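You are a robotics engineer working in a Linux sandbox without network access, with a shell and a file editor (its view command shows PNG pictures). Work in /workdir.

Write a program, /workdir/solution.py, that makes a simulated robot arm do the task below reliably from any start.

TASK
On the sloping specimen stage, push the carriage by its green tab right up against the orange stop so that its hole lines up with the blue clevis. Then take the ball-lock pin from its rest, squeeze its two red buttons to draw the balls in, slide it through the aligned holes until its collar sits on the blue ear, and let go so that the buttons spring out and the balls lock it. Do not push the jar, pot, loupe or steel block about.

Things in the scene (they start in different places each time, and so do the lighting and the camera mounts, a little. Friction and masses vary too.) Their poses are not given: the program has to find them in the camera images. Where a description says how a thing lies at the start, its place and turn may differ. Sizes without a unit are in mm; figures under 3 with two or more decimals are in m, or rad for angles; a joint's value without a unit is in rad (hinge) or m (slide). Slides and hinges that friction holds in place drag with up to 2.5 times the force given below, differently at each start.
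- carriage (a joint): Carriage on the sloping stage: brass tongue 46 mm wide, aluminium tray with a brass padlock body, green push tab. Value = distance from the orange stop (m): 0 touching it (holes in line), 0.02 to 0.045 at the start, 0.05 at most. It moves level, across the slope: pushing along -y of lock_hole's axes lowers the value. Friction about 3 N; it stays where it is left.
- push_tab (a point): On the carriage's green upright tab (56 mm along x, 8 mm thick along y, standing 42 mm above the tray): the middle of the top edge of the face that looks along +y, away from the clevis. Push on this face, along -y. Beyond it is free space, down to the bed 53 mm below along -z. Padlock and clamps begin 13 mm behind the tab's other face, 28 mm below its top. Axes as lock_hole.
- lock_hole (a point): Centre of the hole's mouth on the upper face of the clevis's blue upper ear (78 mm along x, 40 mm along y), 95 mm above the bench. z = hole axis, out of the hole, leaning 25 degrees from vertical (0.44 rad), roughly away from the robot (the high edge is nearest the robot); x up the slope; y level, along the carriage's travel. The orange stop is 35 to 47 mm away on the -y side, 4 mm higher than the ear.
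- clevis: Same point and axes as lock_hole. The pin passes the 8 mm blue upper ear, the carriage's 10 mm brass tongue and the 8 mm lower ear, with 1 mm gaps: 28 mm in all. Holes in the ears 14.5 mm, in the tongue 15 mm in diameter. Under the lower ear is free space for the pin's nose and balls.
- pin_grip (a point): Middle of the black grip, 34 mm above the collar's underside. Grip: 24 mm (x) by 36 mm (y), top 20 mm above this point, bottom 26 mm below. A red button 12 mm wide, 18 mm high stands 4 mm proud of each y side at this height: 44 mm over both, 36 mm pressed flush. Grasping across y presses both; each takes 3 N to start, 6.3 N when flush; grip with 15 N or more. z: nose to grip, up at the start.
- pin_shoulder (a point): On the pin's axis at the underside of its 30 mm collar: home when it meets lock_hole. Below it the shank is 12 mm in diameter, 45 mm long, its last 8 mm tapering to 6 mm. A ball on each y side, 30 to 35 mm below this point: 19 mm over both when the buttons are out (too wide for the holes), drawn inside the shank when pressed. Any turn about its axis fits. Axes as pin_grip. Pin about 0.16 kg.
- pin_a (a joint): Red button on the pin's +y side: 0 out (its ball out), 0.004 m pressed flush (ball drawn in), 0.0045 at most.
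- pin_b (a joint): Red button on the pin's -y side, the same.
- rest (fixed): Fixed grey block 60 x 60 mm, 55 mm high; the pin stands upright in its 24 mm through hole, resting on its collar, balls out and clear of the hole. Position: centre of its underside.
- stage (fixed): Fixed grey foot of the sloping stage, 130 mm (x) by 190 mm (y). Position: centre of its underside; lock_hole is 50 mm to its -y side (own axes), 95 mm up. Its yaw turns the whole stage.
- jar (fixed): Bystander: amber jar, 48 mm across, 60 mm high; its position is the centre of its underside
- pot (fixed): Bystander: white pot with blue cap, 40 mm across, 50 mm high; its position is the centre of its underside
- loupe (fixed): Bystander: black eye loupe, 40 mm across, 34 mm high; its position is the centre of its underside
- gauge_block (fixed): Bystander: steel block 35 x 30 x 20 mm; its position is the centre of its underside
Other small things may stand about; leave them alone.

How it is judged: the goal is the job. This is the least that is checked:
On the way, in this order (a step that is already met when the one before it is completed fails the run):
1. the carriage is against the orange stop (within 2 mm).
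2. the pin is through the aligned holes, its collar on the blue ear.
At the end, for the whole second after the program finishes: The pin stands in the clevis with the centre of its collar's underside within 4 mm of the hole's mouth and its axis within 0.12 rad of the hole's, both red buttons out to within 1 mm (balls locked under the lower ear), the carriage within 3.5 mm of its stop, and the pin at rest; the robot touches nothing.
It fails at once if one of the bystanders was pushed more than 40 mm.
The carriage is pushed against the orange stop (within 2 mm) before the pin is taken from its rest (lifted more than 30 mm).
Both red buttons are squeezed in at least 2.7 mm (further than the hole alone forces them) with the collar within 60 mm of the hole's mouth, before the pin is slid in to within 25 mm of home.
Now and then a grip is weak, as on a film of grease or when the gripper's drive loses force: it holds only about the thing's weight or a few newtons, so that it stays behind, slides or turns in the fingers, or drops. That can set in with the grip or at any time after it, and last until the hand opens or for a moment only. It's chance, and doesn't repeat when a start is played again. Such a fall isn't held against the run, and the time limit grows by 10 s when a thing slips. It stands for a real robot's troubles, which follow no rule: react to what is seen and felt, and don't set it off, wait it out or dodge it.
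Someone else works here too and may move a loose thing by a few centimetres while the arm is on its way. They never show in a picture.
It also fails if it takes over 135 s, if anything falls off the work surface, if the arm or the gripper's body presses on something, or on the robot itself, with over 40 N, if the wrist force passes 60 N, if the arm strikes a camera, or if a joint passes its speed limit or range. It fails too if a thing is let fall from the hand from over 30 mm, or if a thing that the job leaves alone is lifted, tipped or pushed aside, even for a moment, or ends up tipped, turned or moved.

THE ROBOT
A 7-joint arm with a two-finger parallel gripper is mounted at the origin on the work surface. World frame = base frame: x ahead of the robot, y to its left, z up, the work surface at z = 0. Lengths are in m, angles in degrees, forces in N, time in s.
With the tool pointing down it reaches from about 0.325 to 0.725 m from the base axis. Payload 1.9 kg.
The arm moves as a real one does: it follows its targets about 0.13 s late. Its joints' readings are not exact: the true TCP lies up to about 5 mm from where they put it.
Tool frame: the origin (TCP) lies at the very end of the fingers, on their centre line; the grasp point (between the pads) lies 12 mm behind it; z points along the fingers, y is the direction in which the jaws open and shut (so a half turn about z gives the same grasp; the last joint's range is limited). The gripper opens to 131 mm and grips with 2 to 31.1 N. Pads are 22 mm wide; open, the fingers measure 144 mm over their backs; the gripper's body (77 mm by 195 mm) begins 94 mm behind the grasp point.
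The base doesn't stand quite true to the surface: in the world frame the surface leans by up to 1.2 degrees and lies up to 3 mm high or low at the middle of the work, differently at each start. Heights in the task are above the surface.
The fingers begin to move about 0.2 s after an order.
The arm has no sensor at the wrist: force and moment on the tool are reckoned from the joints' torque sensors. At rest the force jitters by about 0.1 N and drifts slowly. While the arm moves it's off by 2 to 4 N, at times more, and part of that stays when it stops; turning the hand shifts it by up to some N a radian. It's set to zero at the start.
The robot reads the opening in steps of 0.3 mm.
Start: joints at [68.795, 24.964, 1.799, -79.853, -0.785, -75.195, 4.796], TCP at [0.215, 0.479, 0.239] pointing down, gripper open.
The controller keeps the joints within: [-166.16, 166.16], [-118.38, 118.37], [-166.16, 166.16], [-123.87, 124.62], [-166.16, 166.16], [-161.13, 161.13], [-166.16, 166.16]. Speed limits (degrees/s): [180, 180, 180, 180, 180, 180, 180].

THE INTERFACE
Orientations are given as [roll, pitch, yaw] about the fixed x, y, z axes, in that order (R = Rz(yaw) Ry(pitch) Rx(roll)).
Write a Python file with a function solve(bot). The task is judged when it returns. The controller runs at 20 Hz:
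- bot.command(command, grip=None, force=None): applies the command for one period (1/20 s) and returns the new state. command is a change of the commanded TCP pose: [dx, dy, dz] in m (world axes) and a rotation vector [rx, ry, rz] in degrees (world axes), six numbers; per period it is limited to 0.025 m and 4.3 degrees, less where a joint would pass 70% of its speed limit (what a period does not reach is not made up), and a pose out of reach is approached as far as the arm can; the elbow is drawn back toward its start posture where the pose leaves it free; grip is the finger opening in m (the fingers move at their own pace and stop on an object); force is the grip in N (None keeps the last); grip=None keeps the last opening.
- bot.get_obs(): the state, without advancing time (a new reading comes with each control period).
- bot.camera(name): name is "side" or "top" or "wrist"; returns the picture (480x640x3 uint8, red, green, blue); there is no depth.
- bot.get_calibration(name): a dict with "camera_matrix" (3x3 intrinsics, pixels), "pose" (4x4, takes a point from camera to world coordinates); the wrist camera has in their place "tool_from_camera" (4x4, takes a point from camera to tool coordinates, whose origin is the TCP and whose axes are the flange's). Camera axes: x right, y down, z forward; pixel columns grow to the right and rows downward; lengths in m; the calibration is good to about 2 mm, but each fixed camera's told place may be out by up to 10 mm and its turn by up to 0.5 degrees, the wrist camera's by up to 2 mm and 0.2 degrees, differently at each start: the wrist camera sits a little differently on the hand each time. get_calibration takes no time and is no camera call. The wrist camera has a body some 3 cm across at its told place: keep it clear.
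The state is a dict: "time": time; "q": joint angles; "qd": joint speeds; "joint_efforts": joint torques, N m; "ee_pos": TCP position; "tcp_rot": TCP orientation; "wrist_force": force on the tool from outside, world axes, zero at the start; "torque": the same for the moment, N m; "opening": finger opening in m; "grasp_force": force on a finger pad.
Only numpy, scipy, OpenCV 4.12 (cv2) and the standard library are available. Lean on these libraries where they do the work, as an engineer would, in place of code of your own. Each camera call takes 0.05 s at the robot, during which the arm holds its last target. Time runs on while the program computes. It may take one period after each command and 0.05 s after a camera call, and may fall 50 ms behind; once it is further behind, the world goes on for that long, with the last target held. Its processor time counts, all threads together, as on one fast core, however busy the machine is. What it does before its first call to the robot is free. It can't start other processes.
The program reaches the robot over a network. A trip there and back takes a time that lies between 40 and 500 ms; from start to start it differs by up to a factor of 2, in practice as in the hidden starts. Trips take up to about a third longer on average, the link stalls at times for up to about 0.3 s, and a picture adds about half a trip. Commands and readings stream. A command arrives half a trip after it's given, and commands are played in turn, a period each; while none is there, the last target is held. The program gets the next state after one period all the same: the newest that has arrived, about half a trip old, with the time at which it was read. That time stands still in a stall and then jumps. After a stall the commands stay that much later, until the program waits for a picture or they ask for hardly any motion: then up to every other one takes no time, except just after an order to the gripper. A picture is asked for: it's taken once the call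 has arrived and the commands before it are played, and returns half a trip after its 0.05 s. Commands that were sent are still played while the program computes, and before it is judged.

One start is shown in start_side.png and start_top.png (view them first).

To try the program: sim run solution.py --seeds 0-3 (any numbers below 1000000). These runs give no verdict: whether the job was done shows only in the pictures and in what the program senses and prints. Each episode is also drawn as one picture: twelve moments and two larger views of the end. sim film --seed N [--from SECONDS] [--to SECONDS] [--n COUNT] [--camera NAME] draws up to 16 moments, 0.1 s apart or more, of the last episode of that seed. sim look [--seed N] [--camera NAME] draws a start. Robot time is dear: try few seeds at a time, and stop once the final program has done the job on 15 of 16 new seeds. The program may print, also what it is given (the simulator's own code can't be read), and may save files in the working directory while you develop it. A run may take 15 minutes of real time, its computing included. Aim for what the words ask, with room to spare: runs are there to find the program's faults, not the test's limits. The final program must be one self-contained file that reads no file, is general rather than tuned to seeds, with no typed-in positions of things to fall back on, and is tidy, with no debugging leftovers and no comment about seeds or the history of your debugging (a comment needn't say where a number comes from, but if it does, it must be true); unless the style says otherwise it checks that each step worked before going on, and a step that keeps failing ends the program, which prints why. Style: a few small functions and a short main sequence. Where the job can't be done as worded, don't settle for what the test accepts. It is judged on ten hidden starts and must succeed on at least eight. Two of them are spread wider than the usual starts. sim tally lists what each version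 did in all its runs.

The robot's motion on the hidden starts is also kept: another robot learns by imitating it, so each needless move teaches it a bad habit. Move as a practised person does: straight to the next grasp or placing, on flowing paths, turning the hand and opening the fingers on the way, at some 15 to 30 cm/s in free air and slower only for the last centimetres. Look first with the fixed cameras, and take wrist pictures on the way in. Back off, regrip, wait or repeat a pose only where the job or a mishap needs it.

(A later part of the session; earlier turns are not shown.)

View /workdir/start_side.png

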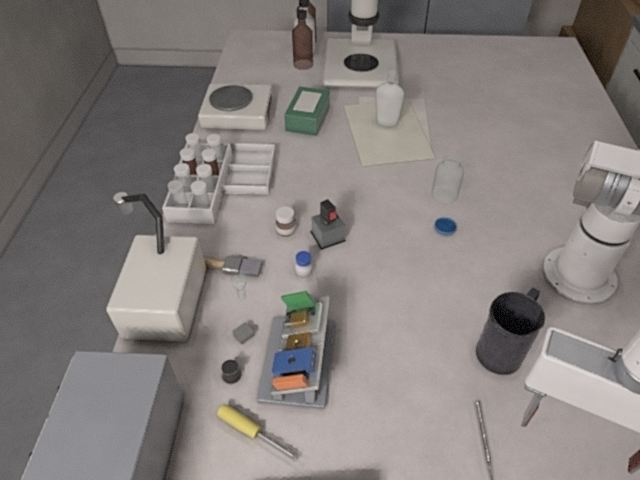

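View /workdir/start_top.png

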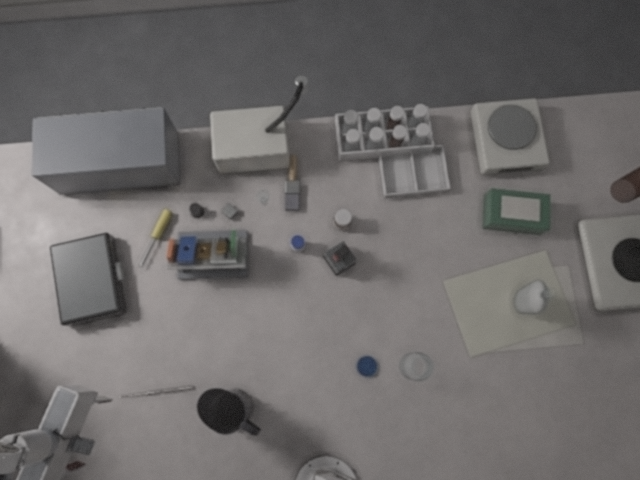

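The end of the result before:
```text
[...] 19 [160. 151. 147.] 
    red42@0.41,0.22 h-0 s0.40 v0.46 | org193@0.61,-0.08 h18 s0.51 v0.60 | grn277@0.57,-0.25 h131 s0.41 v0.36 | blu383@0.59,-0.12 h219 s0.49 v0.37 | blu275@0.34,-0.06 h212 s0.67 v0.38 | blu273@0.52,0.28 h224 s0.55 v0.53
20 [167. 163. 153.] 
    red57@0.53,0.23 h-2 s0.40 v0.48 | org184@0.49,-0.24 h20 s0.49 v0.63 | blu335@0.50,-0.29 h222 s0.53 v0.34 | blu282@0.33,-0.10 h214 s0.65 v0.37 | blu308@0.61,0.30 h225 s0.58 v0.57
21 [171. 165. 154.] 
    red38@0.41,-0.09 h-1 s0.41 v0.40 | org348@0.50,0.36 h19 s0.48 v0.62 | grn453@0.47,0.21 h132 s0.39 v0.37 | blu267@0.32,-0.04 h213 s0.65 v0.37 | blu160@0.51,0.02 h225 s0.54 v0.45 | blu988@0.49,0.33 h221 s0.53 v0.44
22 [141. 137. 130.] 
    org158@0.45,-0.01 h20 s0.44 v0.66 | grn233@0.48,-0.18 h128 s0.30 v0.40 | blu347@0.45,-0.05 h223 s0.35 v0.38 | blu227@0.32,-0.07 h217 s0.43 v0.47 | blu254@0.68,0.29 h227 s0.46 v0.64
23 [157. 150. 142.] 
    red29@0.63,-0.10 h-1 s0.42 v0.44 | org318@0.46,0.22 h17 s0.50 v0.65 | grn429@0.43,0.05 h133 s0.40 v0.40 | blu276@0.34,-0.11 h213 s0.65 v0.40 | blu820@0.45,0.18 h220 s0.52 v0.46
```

```bash
cd /workdir; cat > dev/base.py <<'E'
import numpy as np, cv2, pickle, time, os
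from scipy.spatial.transform import Rotation as Rot, Slerp
TILT=0.44
def Rz(a): return Rot.from_euler('z',a).as_matrix()
def Ry(a): return Rot.from_euler('y',a).as_matrix()
DOWN=np.diag([1.,-1,-1])
def ray(cal,uv,z):
    T=cal['pose'];v=T[:3,:3]@np.linalg.solve(cal['camera_matrix'],[*uv,1]);return T[:3,3]+v*(z-T[2,3])/v[2]
def blobs(im,lo,hi,smin,amin):
    im=im.astype(np.float32); im=im/np.median(im[150:400,250:470].reshape(-1,3),0)*.6
    H,S,V=cv2.cvtColor(im,cv2.COLOR_RGB2HSV).transpose(2,0,1)
    m=((H-lo)%360<(hi-lo)%360)&(S>smin)&(V>.2)
    k,l,st,c=cv2.connectedComponentsWithStats(m.astype(np.uint8))
    return [(c[i],st[i,4]) for i in range(1,k) if st[i,4]>=amin]
def coarse(im,cal):
    B=[(ray(cal,c,.093),a) for c,a in blobs(im,205,240,.22,100)]
    O=[(ray(cal,c,.093),a) for c,a in blobs(im,8,26,.33,60)]
    G=[(ray(cal,c,.11),a) for c,a in blobs(im,100,145,.2,100)]
    _,b,o,g=min(((abs(np.linalg.norm(b-o)-.041)+abs(np.linalg.norm(b-g)-.13)*.3,b,o,g) for b,_ in B for o,_ in O for g,_ in G),key=lambda t:t[0])
    R=[(ray(cal,c,.089),a) for c,a in blobs(im,345,10,.27,12)]
    R=[(a,p) for p,a in R if .3<p[0]<.72 and abs(p[1])<.4 and np.linalg.norm(p-b)>.09]
    return b,o,g,max(R,key=lambda t:t[0])[1]
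class Arm:
    def __init__(s,bot):
        s.bot=bot;o=s.o=bot.get_obs();s.p=o['ee_pos'].copy();s.R=Rot.from_euler('xyz',o['tcp_rot'],degrees=True).as_matrix();s.log=[];s.pics=[]
    def step(s,p,R,grip=None,force=None):
        s.o=s.bot.command([*(p-s.p),*Rot.from_matrix(R@s.R.T).as_rotvec(degrees=True)],grip,force);s.p=p.copy();s.R=R
        s.log.append((p.copy(),R,s.o))
    def move(s,p,R=None,v=.25,grip=None,force=None):
        R=s.R if R is None else R
        p0,R0=s.p,s.R;w=Rot.from_matrix(R@R0.T).as_rotvec()
        n=int(max(np.linalg.norm(p-p0)/v*1.5,np.linalg.norm(w)/1.0*1.5,.4)*20)
        for i in range(1,n+1):
            t=i/n;u=t*t*(3-2*t)
            s.step(p0+(p-p0)*u,Rot.from_rotvec(w*u).as_matrix()@R0,grip,force)
    def hold(s,n,**k):
        for i in range(n): s.step(s.p,s.R,**k)
    def pic(s,tag,name='wrist'):
        im=s.bot.camera(name);o=s.bot.get_obs();s.hold(2)
        s.pics.append(dict(tag=tag,im=im,cal=s.bot.get_calibration(name),o=o,o2=s.o,p=s.p.copy(),R=s.R,i=len(s.log)))
        return im
    def save(s,pre):
        k=0
        while os.path.exists(f'/workdir/data/{pre}{k}.pkl'): k+=1
        pickle.dump(dict(log=s.log,pics=s.pics),open(f'/workdir/data/{pre}{k}.pkl','wb'));print('saved',pre,k)
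E
cat dev/base.py > dev/ex1.py; cat >> dev/ex1.py <<'E'
def solve(bot):
    a=Arm(bot)
    im=a.pic('side','side');a.pic('top','top')
    b,o,g,r=coarse(im,bot.get_calibration('side'))
    y=(g-o);y[2]=0;y/=np.linalg.norm(y);yaw=np.arctan2(y[0],-y[1]);print(b,o,g,r,np.degrees(yaw))
    R=Rz(yaw)@DOWN
    a.move(g+y*.0+[0,0,.11],R,grip=0.0);a.hold(4);a.pic('stage')
    a.move(b+[0,0,.06],R);a.hold(4);a.pic('stage2')
    Rl=Rz(yaw)@Ry(TILT)@DOWN
    a.move(b-Rl[:,2]*.1,Rl,grip=.036);a.hold(4);a.pic('stage3')
    a.move(b+[0,0,.12],R,grip=.08)
    r=r+[0,-.02,0]
    a.move(r+[0,0,.12],DOWN);a.hold(4);a.pic('pin')
    a.move(r+[0,0,.06],DOWN);a.hold(10);a.pic('pin2')
    a.save('e')
E
sim run dev/ex1.py --seeds 0-1; python3 - <<'E'
import pickle,cv2,numpy as np
rows=[]
for k in (0,1):
    d=pickle.load(open(f'/workdir/data/e{k}.pkl','rb'))
    P=[p['im'][...,::-1] for p in d['pics'][2:]]+[d['pics'][0]['im'][...,::-1]]
    cv2.imwrite(f'/workdir/pics/m{k}.png',np.vstack([np.hstack(P[:3]),np.hstack(P[3:])]))
    for p in d['pics']: print(p['tag'],p['o']['time'],p['o2']['time'],np.round((p['o']['ee_pos']-p['p'])*1e3,2),np.round((p['o2']['ee_pos']-p['p'])*1e3,2),p['o2']['q'].round(0),p['o2']['wrist_force'].round(1),p['o2']['opening'])
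E
```

```text
seed 0: ran (16.58 s, 0.06 s of it while the program computed)
  peaks (forces smoothed over 0.04 s; joint_speed as a share of its limit): {'wrist_N': 1.61, 'joint_speed': 0.44}
  printed:
    [0.46172671 0.29336042 0.093     ] [0.47502804 0.33148766 0.093     ] [0.43535733 0.19240922 0.11      ] [ 0.44624821 -0.05706465  0.089     ] -15.920260676015905
    saved e 0
seed 1: ran (18.27 s, 0.05 s of it while the program computed)
  peaks (forces smoothed over 0.04 s; joint_speed as a share of its limit): {'wrist_N': 1.83, 'joint_speed': 0.37}
  printed:
    [ 0.41635773 -0.2307632   0.093     ] [ 0.40308596 -0.18757246  0.093     ] [ 0.46159539 -0.34162756  0.11      ] [0.50561006 0.20748218 0.089     ] 20.796548704025163
    saved e 1
seed 0 drawn, picture: /workdir/pics/film_3_0.png
seed 1 drawn, picture: /workdir/pics/film_3_1.png
2 run
side 0.5583 0.6583 [0.05 0.02 0.03] [0.02 0.03 0.03] [ 69.  25.   2. -80.  -1. -75.   5.] [-0.3 -1.4 -0.3] 0.131246
top 1.4583 1.625 [0.04 0.02 0.03] [0.03 0.02 0.03] [ 69.  25.   2. -80.  -1. -75.   5.] [ 0.7 -0.8  0. ] 0.131246
stage 4.9167 4.95 [ 1.14 -0.27  0.2 ] [ 1.15 -0.32  0.18] [ 39.  24. -15. -87.   6. -70.  39.] [ 2.6 -4.6 -1.5] 0.000548
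stage2 6.8583 6.9583 [ 1.6  -0.43  0.49] [ 1.45 -0.47  0.36] [ 41.  34.  -7. -81.   4. -65.  49.] [ 2.5 -4.4 -0.9] 0.000548
stage3 8.6917 8.8083 [ 0.96 -0.18 -0.02] [ 1.05 -0.29  0.07] [  20.   50.   10.  -47.    9. -102.   44.] [ 3.3 -5.1 -3.8] 0.035894
pin 12.7667 12.85 [ 1.39 -0.32  0.31] [ 1.38 -0.41  0.29] [  0.  19.  -7. -94.   2. -67.  -7.] [ 4.8 -2.1 -0.3] 0.080008
pin2 14.6333 14.7083 [ 1.26 -0.5   0.16] [ 1.26 -0.52  0.18] [  -0.   23.   -6. -100.    3.  -57.   -7.] [ 2.9 -4.2  0. ] 0.080008
side 0.4167 0.5 [0.09 0.02 0.16] [ 0.   -0.01 -0.02] [ 69.  25.   2. -80.  -1. -75.   5.] [ 0.4  1.9 -0.4] 0.131246
top 1.1833 1.2667 [ 0.01 -0.    0.03] [0.05 0.01 0.09] [ 69.  25.   2. -80.  -1. -75.   5.] [0.1 1.7 0.7] 0.131246
stage 7.3 7.3417 [2.45 2.4  7.04] [2.47 2.43 7.01] [-28.  34.  -9. -68.   6. -77. -57.] [-3.2  0.2  0.2] 0.000548
stage2 9.0833 9.1917 [2.55 2.03 7.27] [2.51 2.15 7.17] [-18.  25.  -9. -95.   5. -60. -49.] [-1.9 -1.1  1. ] 0.000548
stage3 10.6583 10.7333 [2.28 2.56 6.32] [2.32 2.32 6.74] [-10.  41.  -4. -69. -11. -91. -32.] [-0.   0.5 -0.5] 0.035894
pin 14.8 14.925 [2.45 2.04 7.1 ] [2.47 2.11 7.07] [ 23.  27.   3. -80.  -2. -72.  26.] [-3.9  1.1 -0.1] 0.080008
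pin2 16.4417 16.5833 [2.5  2.33 7.23] [2.46 2.34 7.12] [ 23.  30.   2. -86.  -2. -63.  26.] [-5.  -0.2  1.3] 0.080008
```

View /workdir/pics/m0.png

View /workdir/pics/m1.png

```bash
cd /workdir; python3 - <<'E'
import pickle,numpy as np
np.set_printoptions(suppress=True,linewidth=200)
d=pickle.load(open(f'/workdir/data/e1.pkl','rb'))
for i,(p,R,o) in enumerate(d['log'][:150]):
    if i%2==0: print(i,o['time'],(p*1e3).round(1),(o['ee_pos']*1e3).round(1),o['q'].round(1),o['wrist_force'].round(1),round(o['opening'],4))
E
```

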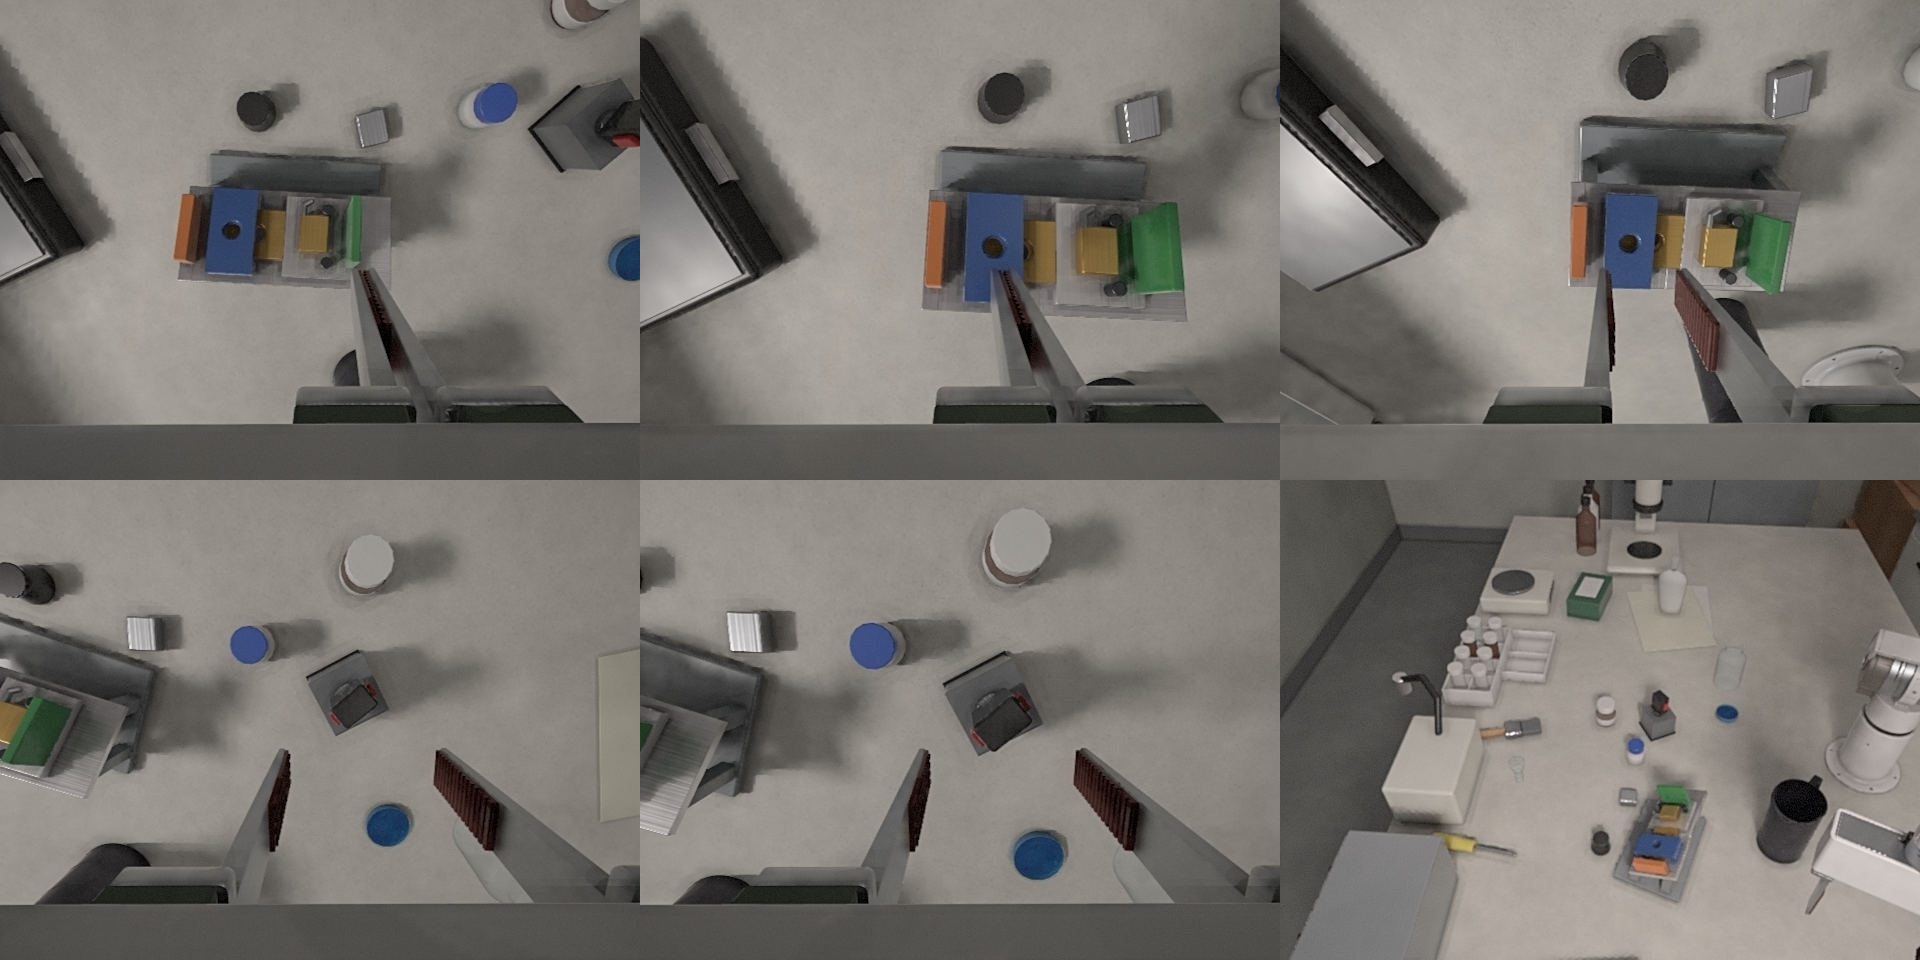

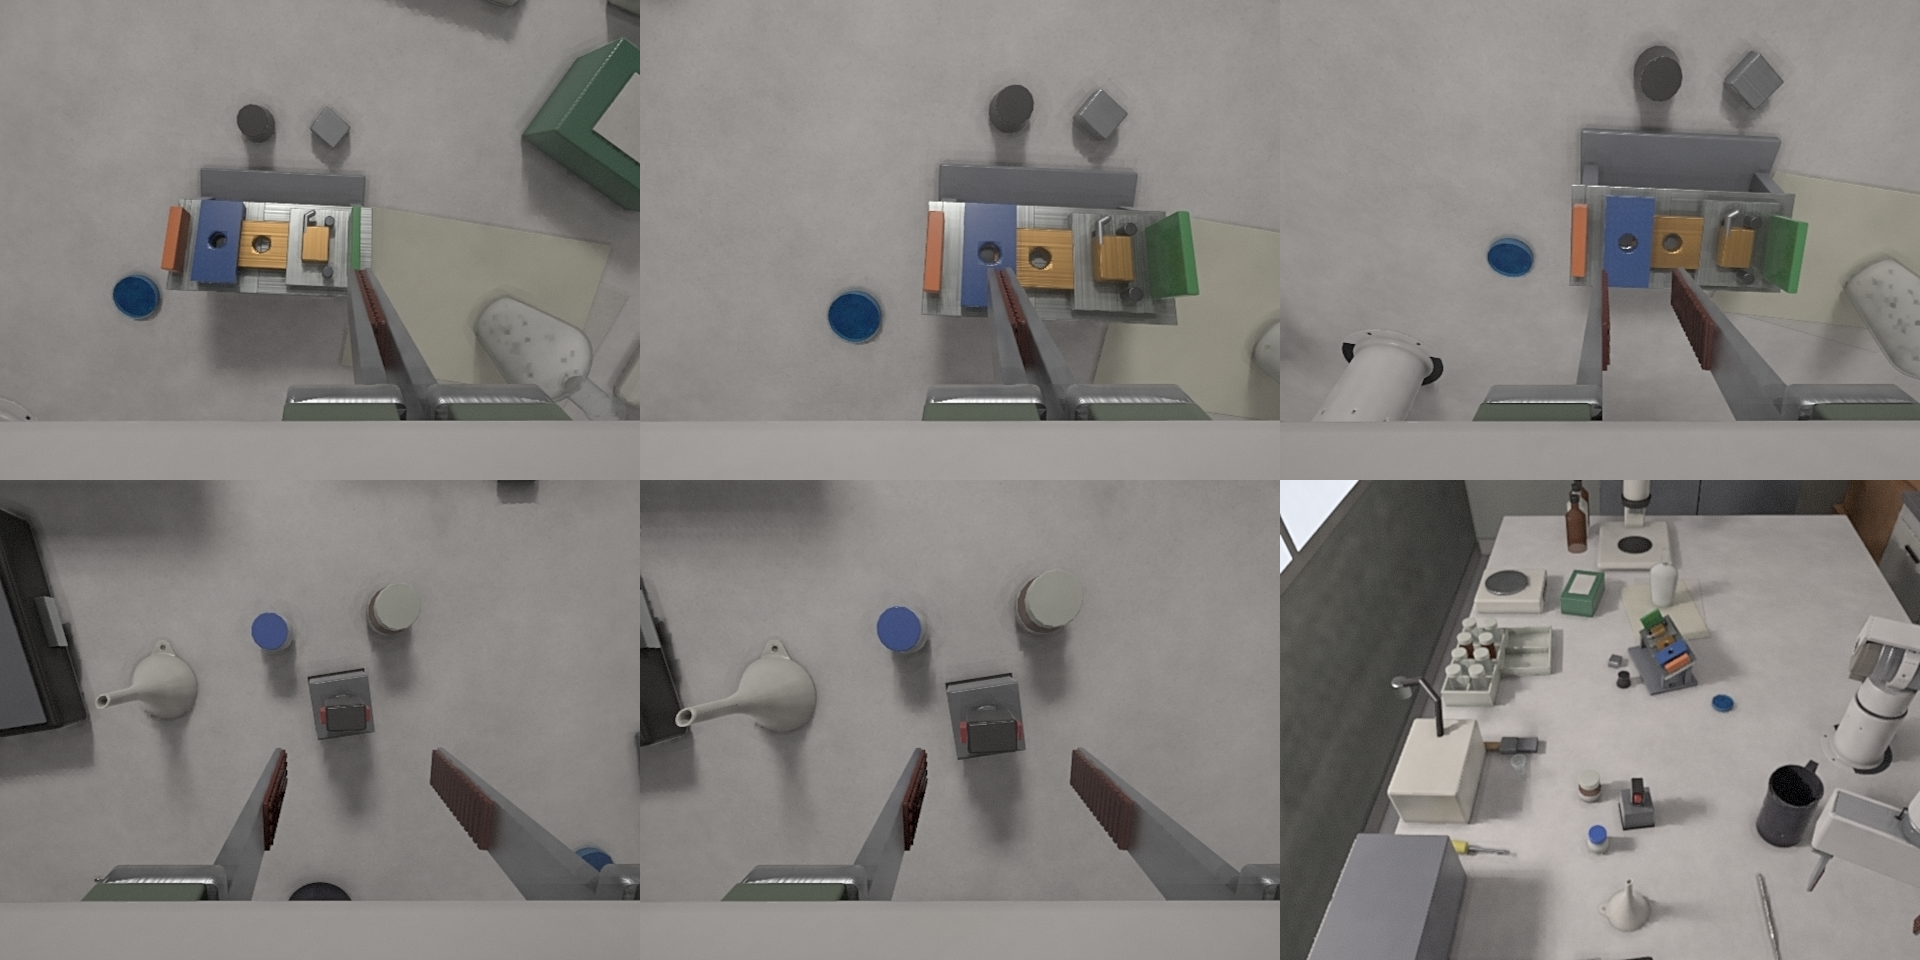

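```text
0 0.45 [212.6 476.7 231.5] [212.6 476.7 231.5] [ 68.8  25.5   1.9 -80.2  -0.7 -75.2   4.8] [ 0.3  2.2 -0.4] 0.1312
2 1.25 [212.6 476.7 231.5] [212.6 476.7 231.6] [ 68.8  25.5   1.9 -80.2  -0.7 -75.2   4.8] [0.1 1.7 0.7] 0.1312
4 1.35 [212.6 476.4 231.5] [212.6 476.7 231.5] [ 68.8  25.5   1.9 -80.2  -0.7 -75.2   4.8] [0.1 1.4 1.1] 0.1312
6 1.4667 [213.2 474.6 231.5] [212.6 476.7 231.6] [ 68.8  25.5   1.9 -80.2  -0.7 -75.2   4.8] [0.1 1.4 1.2] 0.1312
8 1.575 [214.3 471.  231.4] [212.6 476.7 231.6] [ 68.8  25.5   1.9 -80.2  -0.7 -75.2   4.8] [0.3 1.3 1.4] 0.1312
10 1.6917 [215.9 465.6 231.3] [212.6 476.7 231.5] [ 68.8  25.5   1.9 -80.2  -0.7 -75.2   4.8] [0.4 1.3 1.2] 0.1312
12 1.8 [218.  458.7 231.2] [212.6 476.7 231.6] [ 68.8  25.5   1.9 -80.2  -0.7 -75.2   4.8] [0.1 1.1 1.1] 0.1312
14 1.875 [220.6 450.2 231.1] [212.6 476.7 231.6] [ 68.8  25.5   1.9 -80.2  -0.7 -75.2   4.8] [0.1 1.2 0.9] 0.1312
16 1.9833 [223.7 440.2 231. ] [213.5 476.1 233.6] [ 68.8  25.2   1.8 -80.3  -0.7 -75.1   4.7] [0.5 1.3 0.8] 0.1266
18 2.0583 [227.1 428.8 230.8] [215.2 474.1 235.4] [ 68.7  24.8   1.6 -80.6  -0.7 -75.    4.7] [-0.1  0.7 -2. ] 0.1129
20 2.2 [231.  416.1 230.6] [217.8 467.5 237.1] [ 68.4  24.    1.2 -81.5  -0.5 -74.6   4.4] [ 0.9  1.  -1.3] 0.0833
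22 2.2917 [235.3 402.1 230.4] [219.9 461.4 237.7] [ 68.2  23.4   0.8 -82.4  -0.3 -74.2   4.2] [-0.1  3.5 -0.6] 0.0636
24 2.375 [239.9 386.9 230.2] [222.2 454.7 237.9] [ 68.   22.8   0.4 -83.3  -0.2 -73.9   3.9] [0.2 3.3 0. ] 0.0455
26 2.4917 [244.8 370.6 230. ] [225.7 443.5 238.1] [ 67.6  21.8  -0.2 -84.8   0.1 -73.3   3.5] [-0.6  2.9 -0.5] 0.0205
28 2.6 [250.1 353.3 229.7] [229.5 431.3 238.1] [ 67.1  20.8  -0.9 -86.4   0.3 -72.8   3. ] [-0.1  2.4 -1.1] 0.0027
30 2.7 [255.7 335.  229.5] [233.4 418.7 238. ] [ 66.6  19.7  -1.6 -87.9   0.5 -72.3   2.5] [-0.7  2.6 -0.4] 0.0005
32 2.75 [261.5 315.8 229.2] [235.4 413.1 238.1] [ 66.4  19.3  -1.9 -88.6   0.6 -72.    2.2] [ 1.6  1.8 -0.6] 0.0005
34 2.8333 [267.6 295.9 228.9] [238.2 402.4 237.6] [ 65.9  18.4  -2.5 -89.9   0.8 -71.6   1.7] [-1.2  3.  -0.1] 0.0005
36 2.9917 [273.9 275.1 228.7] [246.  377.7 237.5] [ 64.8  16.6  -3.9 -92.6   1.1 -70.7   0.5] [ 0.5  1.2 -0.5] 0.0005
38 3.1 [280.4 253.7 228.4] [251.7 359.2 237.4] [ 63.9  15.2  -4.9 -94.5   1.3 -70.1  -0.5] [-0.7  2.  -0.1] 0.0005
40 3.1833 [287.1 231.8 228. ] [256.3 344.3 237.3] [ 63.1  14.2  -5.7 -96.    1.4 -69.7  -1.3] [-1.   1.7 -0.6] 0.0005
42 3.3 [293.9 209.3 227.7] [263.  322.3 237. ] [ 61.9  12.8  -7.  -97.9   1.6 -69.2  -2.7] [-1.4  1.  -0.4] 0.0005
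44 3.4 [300.9 186.3 227.4] [269.1 302.5 236.6] [ 60.7  11.6  -8.1 -99.5   1.7 -68.8  -4. ] [-0.9  0.9  0.6] 0.0005
46 3.5 [308.  163.  227.1] [275.4 281.9 236.2] [  59.4   10.5   -9.3 -101.     1.7  -68.4   -5.4] [ 0.9  2.4 -2.1] 0.0005
48 3.5917 [315.2 139.4 226.7] [281.3 262.5 235.9] [  58.     9.5  -10.5 -102.3    1.8  -68.1   -6.9] [ 0.7  1.3 -1. ] 0.0005
50 3.6917 [322.5 115.6 226.4] [287.9 240.7 235.6] [  56.3    8.6  -11.7 -103.5    1.8  -67.8   -8.7] [-0.5  0.5 -1.3] 0.0005
52 3.7667 [329.8  91.6 226.1] [293.  224.  235.4] [  54.9    7.9  -12.7 -104.3    1.8  -67.6  -10.1] [-1.3  3.4 -0.9] 0.0005
54 3.8917 [337.1  67.5 225.7] [301.7 195.6 235.1] [  52.4    7.   -14.5 -105.4    1.9  -67.4  -12.8] [-0.7  2.   1.7] 0.0005
56 4.0 [344.4  43.5 225.4] [308.9 171.4 234.8] [  50.1    6.5  -15.9 -106.1    1.9  -67.2  -15.3] [-0.3  2.2 -1.4] 0.0005
58 4.1 [351.7  19.5 225.1] [315.3 150.6 234.5] [  47.9    6.2  -17.1 -106.5    2.   -67.1  -17.7] [-0.6  2.1 -0.5] 0.0005
60 4.1833 [358.9  -4.3 224.7] [321.2 131.  234.3] [  45.7    6.1  -18.3 -106.7    2.1  -67.   -19.9] [-0.1  0.3 -0.5] 0.0005
62 4.3 [366.1 -28.  224.4] [329.5 103.2 234.2] [  42.4    6.2  -19.8 -106.7    2.4  -66.8  -23.4] [-0.6  0.7  0. ] 0.0005
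64 4.3833 [373.2 -51.3 224.1] [335.   83.1 233.5] [  39.8    6.6  -20.9 -106.6    2.7  -66.8  -26. ] [-1.8  2.8 -1.1] 0.0005
66 4.475 [380.2 -74.2 223.8] [341.7  61.2 233.3] [  36.8    7.1  -21.9 -106.1    3.1  -66.7  -28.9] [-1.5  0.  -0.4] 0.0005
68 4.5833 [387.1 -96.7 223.4] [349.5  35.3 232.8] [  33.     8.1  -23.  -105.3    3.7  -66.7  -32.5] [-2.9  0.8  0.2] 0.0005
70 4.7 [ 393.8 -118.7  223.1] [358.2   7.5 232.4] [  28.8    9.3  -23.9 -104.2    4.4  -66.7  -36.3] [-1.7  1.  -0.8] 0.0005
72 4.7833 [ 400.3 -140.1  222.8] [364.3 -12.2 232.1] [  25.6   10.4  -24.4 -103.2    4.9  -66.8  -39. ] [-1.2  0.7 -1.5] 0.0005
74 4.8917 [ 406.6 -160.8  222.5] [372.  -37.5 231.6] [  21.4   11.9  -24.7 -101.7    5.7  -66.9  -42.4] [-2.2  0.8  0.3] 0.0005
76 4.9917 [ 412.6 -180.8  222.3] [379.  -60.6 231.2] [  17.5   13.4  -24.8 -100.2    6.4  -67.2  -45.2] [-0.8  1.3 -0. ] 0.0005
78 5.075 [ 418.5 -200.   222. ] [384.6 -79.9 230.9] [ 14.2  14.7 -24.8 -98.8   7.  -67.4 -47.4] [-2.2  0.3 -0.3] 0.0005
80 5.1833 [ 424.  -218.3  221.7] [ 391.8 -104.2  230.5] [ 10.1  16.4 -24.5 -96.8   7.6 -67.8 -50. ] [-2.3  1.2  0.5] 0.0005
82 5.2833 [ 429.3 -235.6  221.5] [ 398.3 -125.9  230. ] [  6.3  18.  -24.  -94.9   8.2 -68.3 -52. ] [-2.1  1.1 -0.6] 0.0005
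84 5.3917 [ 434.3 -251.9  221.3] [ 405.2 -148.7  229.6] [  2.5  19.7 -23.4 -92.7   8.7 -68.8 -53.9] [-1.1  0.4  0.5] 0.0005
86 5.4833 [ 438.9 -267.   221. ] [ 410.8 -167.4  229.2] [ -0.6  21.1 -22.7 -90.8   9.  -69.3 -55.2] [-2.2  1.7  0. ] 0.0005
88 5.6 [ 443.1 -281.   220.9] [ 417.7 -190.2  228.6] [ -4.3  22.9 -21.8 -88.3   9.3 -70.  -56.5] [-4.5  2.6 -0.8] 0.0005
90 5.6917 [ 447.  -293.7  220.7] [ 422.8 -207.3  228.2] [ -7.   24.2 -21.  -86.4   9.5 -70.7 -57.3] [-1.9  0.7 -0.3] 0.0005
92 5.7917 [ 450.5 -305.1  220.5] [ 428.2 -225.1  227.8] [ -9.8  25.6 -20.1 -84.2   9.5 -71.3 -58. ] [-2.1  1.5  0.5] 0.0005
94 5.8583 [ 453.5 -315.1  220.4] [ 431.6 -236.4  227.5] [-11.5  26.5 -19.4 -82.8   9.5 -71.8 -58.3] [-2.5  0.3 -0.1] 0.0005
96 5.9833 [ 456.1 -323.6  220.3] [ 437.7 -256.   226.9] [-14.5  28.1 -18.2 -80.2   9.5 -72.7 -58.8] [-4.2  0.3 -0.6] 0.0005
98 6.0833 [ 458.2 -330.6  220.2] [ 442.1 -270.7  226.5] [-16.7  29.4 -17.3 -78.2   9.4 -73.4 -58.9] [-2.  1.  1.] 0.0005
100 6.1833 [ 459.9 -335.9  220.1] [ 446.2 -284.2  226.1] [-18.7  30.5 -16.3 -76.3   9.2 -74.1 -59. ] [-2.7  0.7 -1.1] 0.0005
102 6.275 [ 461.  -339.5  220. ] [ 449.5 -295.4  225.7] [-20.3  31.4 -15.4 -74.6   8.9 -74.7 -59. ] [-2.6  0.3 -1.8] 0.0005
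104 6.3833 [ 461.5 -341.4  220. ] [ 453.2 -307.2  225.7] [-22.   32.4 -14.4 -72.8   8.6 -75.4 -58.8] [-2.8  0.5  1.3] 0.0005
106 6.5 [ 461.6 -341.6  220. ] [ 456.9 -317.9  226.3] [-23.5  33.2 -13.4 -71.1   8.2 -76.1 -58.6] [-2.   0.4  0.5] 0.0005
108 6.5917 [ 461.6 -341.6  220. ] [ 459.1 -324.5  226.4] [-24.5  33.7 -12.7 -70.1   7.9 -76.5 -58.4] [-1.9  0.3  0. ] 0.0005
110 7.3 [ 461.6 -341.6  220. ] [ 464.  -339.2  227. ] [-27.8  34.3  -8.8 -68.2   5.8 -77.3 -57.1] [-3.3  0.  -0.3] 0.0005
112 7.4417 [ 461.1 -340.4  219.2] [ 464.  -339.2  227. ] [-27.8  34.3  -8.8 -68.2   5.8 -77.3 -57.1] [-3.8  0.1 -0.1] 0.0005
114 7.5333 [ 457.4 -331.4  213.8] [ 464.  -339.3  227. ] [-27.8  34.3  -8.8 -68.2   5.8 -77.3 -57.1] [-3.9  0.2 -0. ] 0.0005
116 7.6417 [ 451.1 -315.9  204.5] [ 464.  -339.3  227. ] [-27.8  34.3  -8.8 -68.2   5.8 -77.3 -57.1] [-3.5  0.1  0.1] 0.0005
118 7.7417 [ 443.2 -296.5  192.7] [ 464.  -339.3  227. ] [-27.9  34.3  -8.8 -68.2   5.8 -77.3 -57.1] [-3.3  0.1  0.3] 0.0005
120 7.8583 [ 434.8 -275.9  180.3] [ 464.  -339.3  227. ] [-27.9  34.3  -8.7 -68.3   5.7 -77.3 -57. ] [-3.2  0.   0.3] 0.0005
122 7.925 [ 426.8 -256.5  168.5] [ 463.9 -339.3  226.8] [-28.   34.2  -8.4 -68.4   5.5 -77.2 -56.9] [-3.4 -0.6  0.3] 0.0005
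124 8.05 [ 420.5 -241.   159.2] [ 460.9 -334.8  223.1] [-27.8  33.5  -8.2 -70.1   5.3 -76.1 -56.5] [-3.3 -0.7  0.7] 0.0005
126 8.1333 [ 416.9 -232.   153.8] [ 457.3 -325.3  217.6] [-27.1  32.5  -8.2 -72.6   5.3 -74.6 -55.9] [-0.6  0.   1.3] 0.0005
128 8.2417 [ 416.4 -230.8  153. ] [ 450.8 -306.9  207.2] [-25.4  30.9  -8.5 -77.1   5.3 -71.7 -55. ] [-3.  -0.7  0.3] 0.0005
130 8.35 [ 416.4 -230.8  153. ] [ 442.2 -285.7  195. ] [-23.3  29.1  -8.9 -82.1   5.3 -68.4 -53.7] [-4.6 -1.3  0.5] 0.0005
132 9.1333 [ 416.4 -230.8  153. ] [ 418.9 -228.7  160.2] [-18.1  25.1  -8.8 -94.6   5.  -59.9 -49.2] [-2.1 -1.2  0.5] 0.0005
134 9.2417 [ 417.  -230.5  153.5] [ 418.9 -228.6  160.2] [-18.1  25.1  -8.8 -94.6   5.  -59.9 -49.2] [-1.8 -0.8  0.8] 0.0005
136 9.3417 [ 421.7 -228.7  157.1] [ 418.8 -228.5  160.1] [-18.1  25.1  -8.8 -94.6   5.  -59.9 -49.2] [-2.2 -0.4  0.9] 0.0005
138 9.4333 [ 429.5 -225.8  163.1] [ 418.8 -228.5  160.1] [-18.1  25.1  -8.8 -94.6   5.  -59.9 -49.2] [-2.1 -0.6  0.7] 0.0005
140 9.5167 [ 438.6 -222.3  170. ] [ 418.8 -228.5  160.1] [-18.1  25.1  -8.8 -94.6   5.  -59.9 -49.2] [-2.  -0.6  1. ] 0.0005
142 9.6333 [ 447.2 -219.1  176.6] [ 418.8 -228.4  159.9] [-18.1  25.1  -8.7 -94.7   4.9 -59.9 -49.2] [-2.2 -0.3  1.4] 0.0005
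144 9.7417 [ 453.6 -216.6  181.5] [ 417.7 -228.9  160.8] [-18.   25.2  -8.6 -94.4   4.4 -60.5 -48.5] [-3.3 -0.2  0.7] 0.0005
146 9.8417 [ 456.2 -215.6  183.5] [ 421.1 -228.7  164.5] [-17.   26.3  -8.4 -92.3   2.5 -63.  -46.2] [-3.4  0.  -1.2] 0.0038
148 9.9333 [ 456.2 -215.6  183.5] [ 427.9 -225.7  168.8] [-15.2  28.4  -8.  -88.6  -0.1 -67.3 -42.9] [-3.4 -0.7 -0.7] 0.0203
```

```bash
cd /workdir; python3 - <<'E'
import pickle,cv2,numpy as np
rows=[]
for k in (0,1):
    d=pickle.load(open(f'/workdir/data/e{k}.pkl','rb'))
    a=cv2.resize(d['pics'][2]['im'][170:310,150:400,::-1],None,fx=5,fy=5,interpolation=cv2.INTER_CUBIC)
    b=cv2.resize(d['pics'][6]['im'][160:300,290:420,::-1],None,fx=5,fy=5,interpolation=cv2.INTER_CUBIC)
    rows.append(np.hstack([a,cv2.convertScaleAbs(b,alpha=1.6)]))
cv2.imwrite('/workdir/pics/m.png',np.vstack(rows))
E
```

View /workdir/pics/m.png

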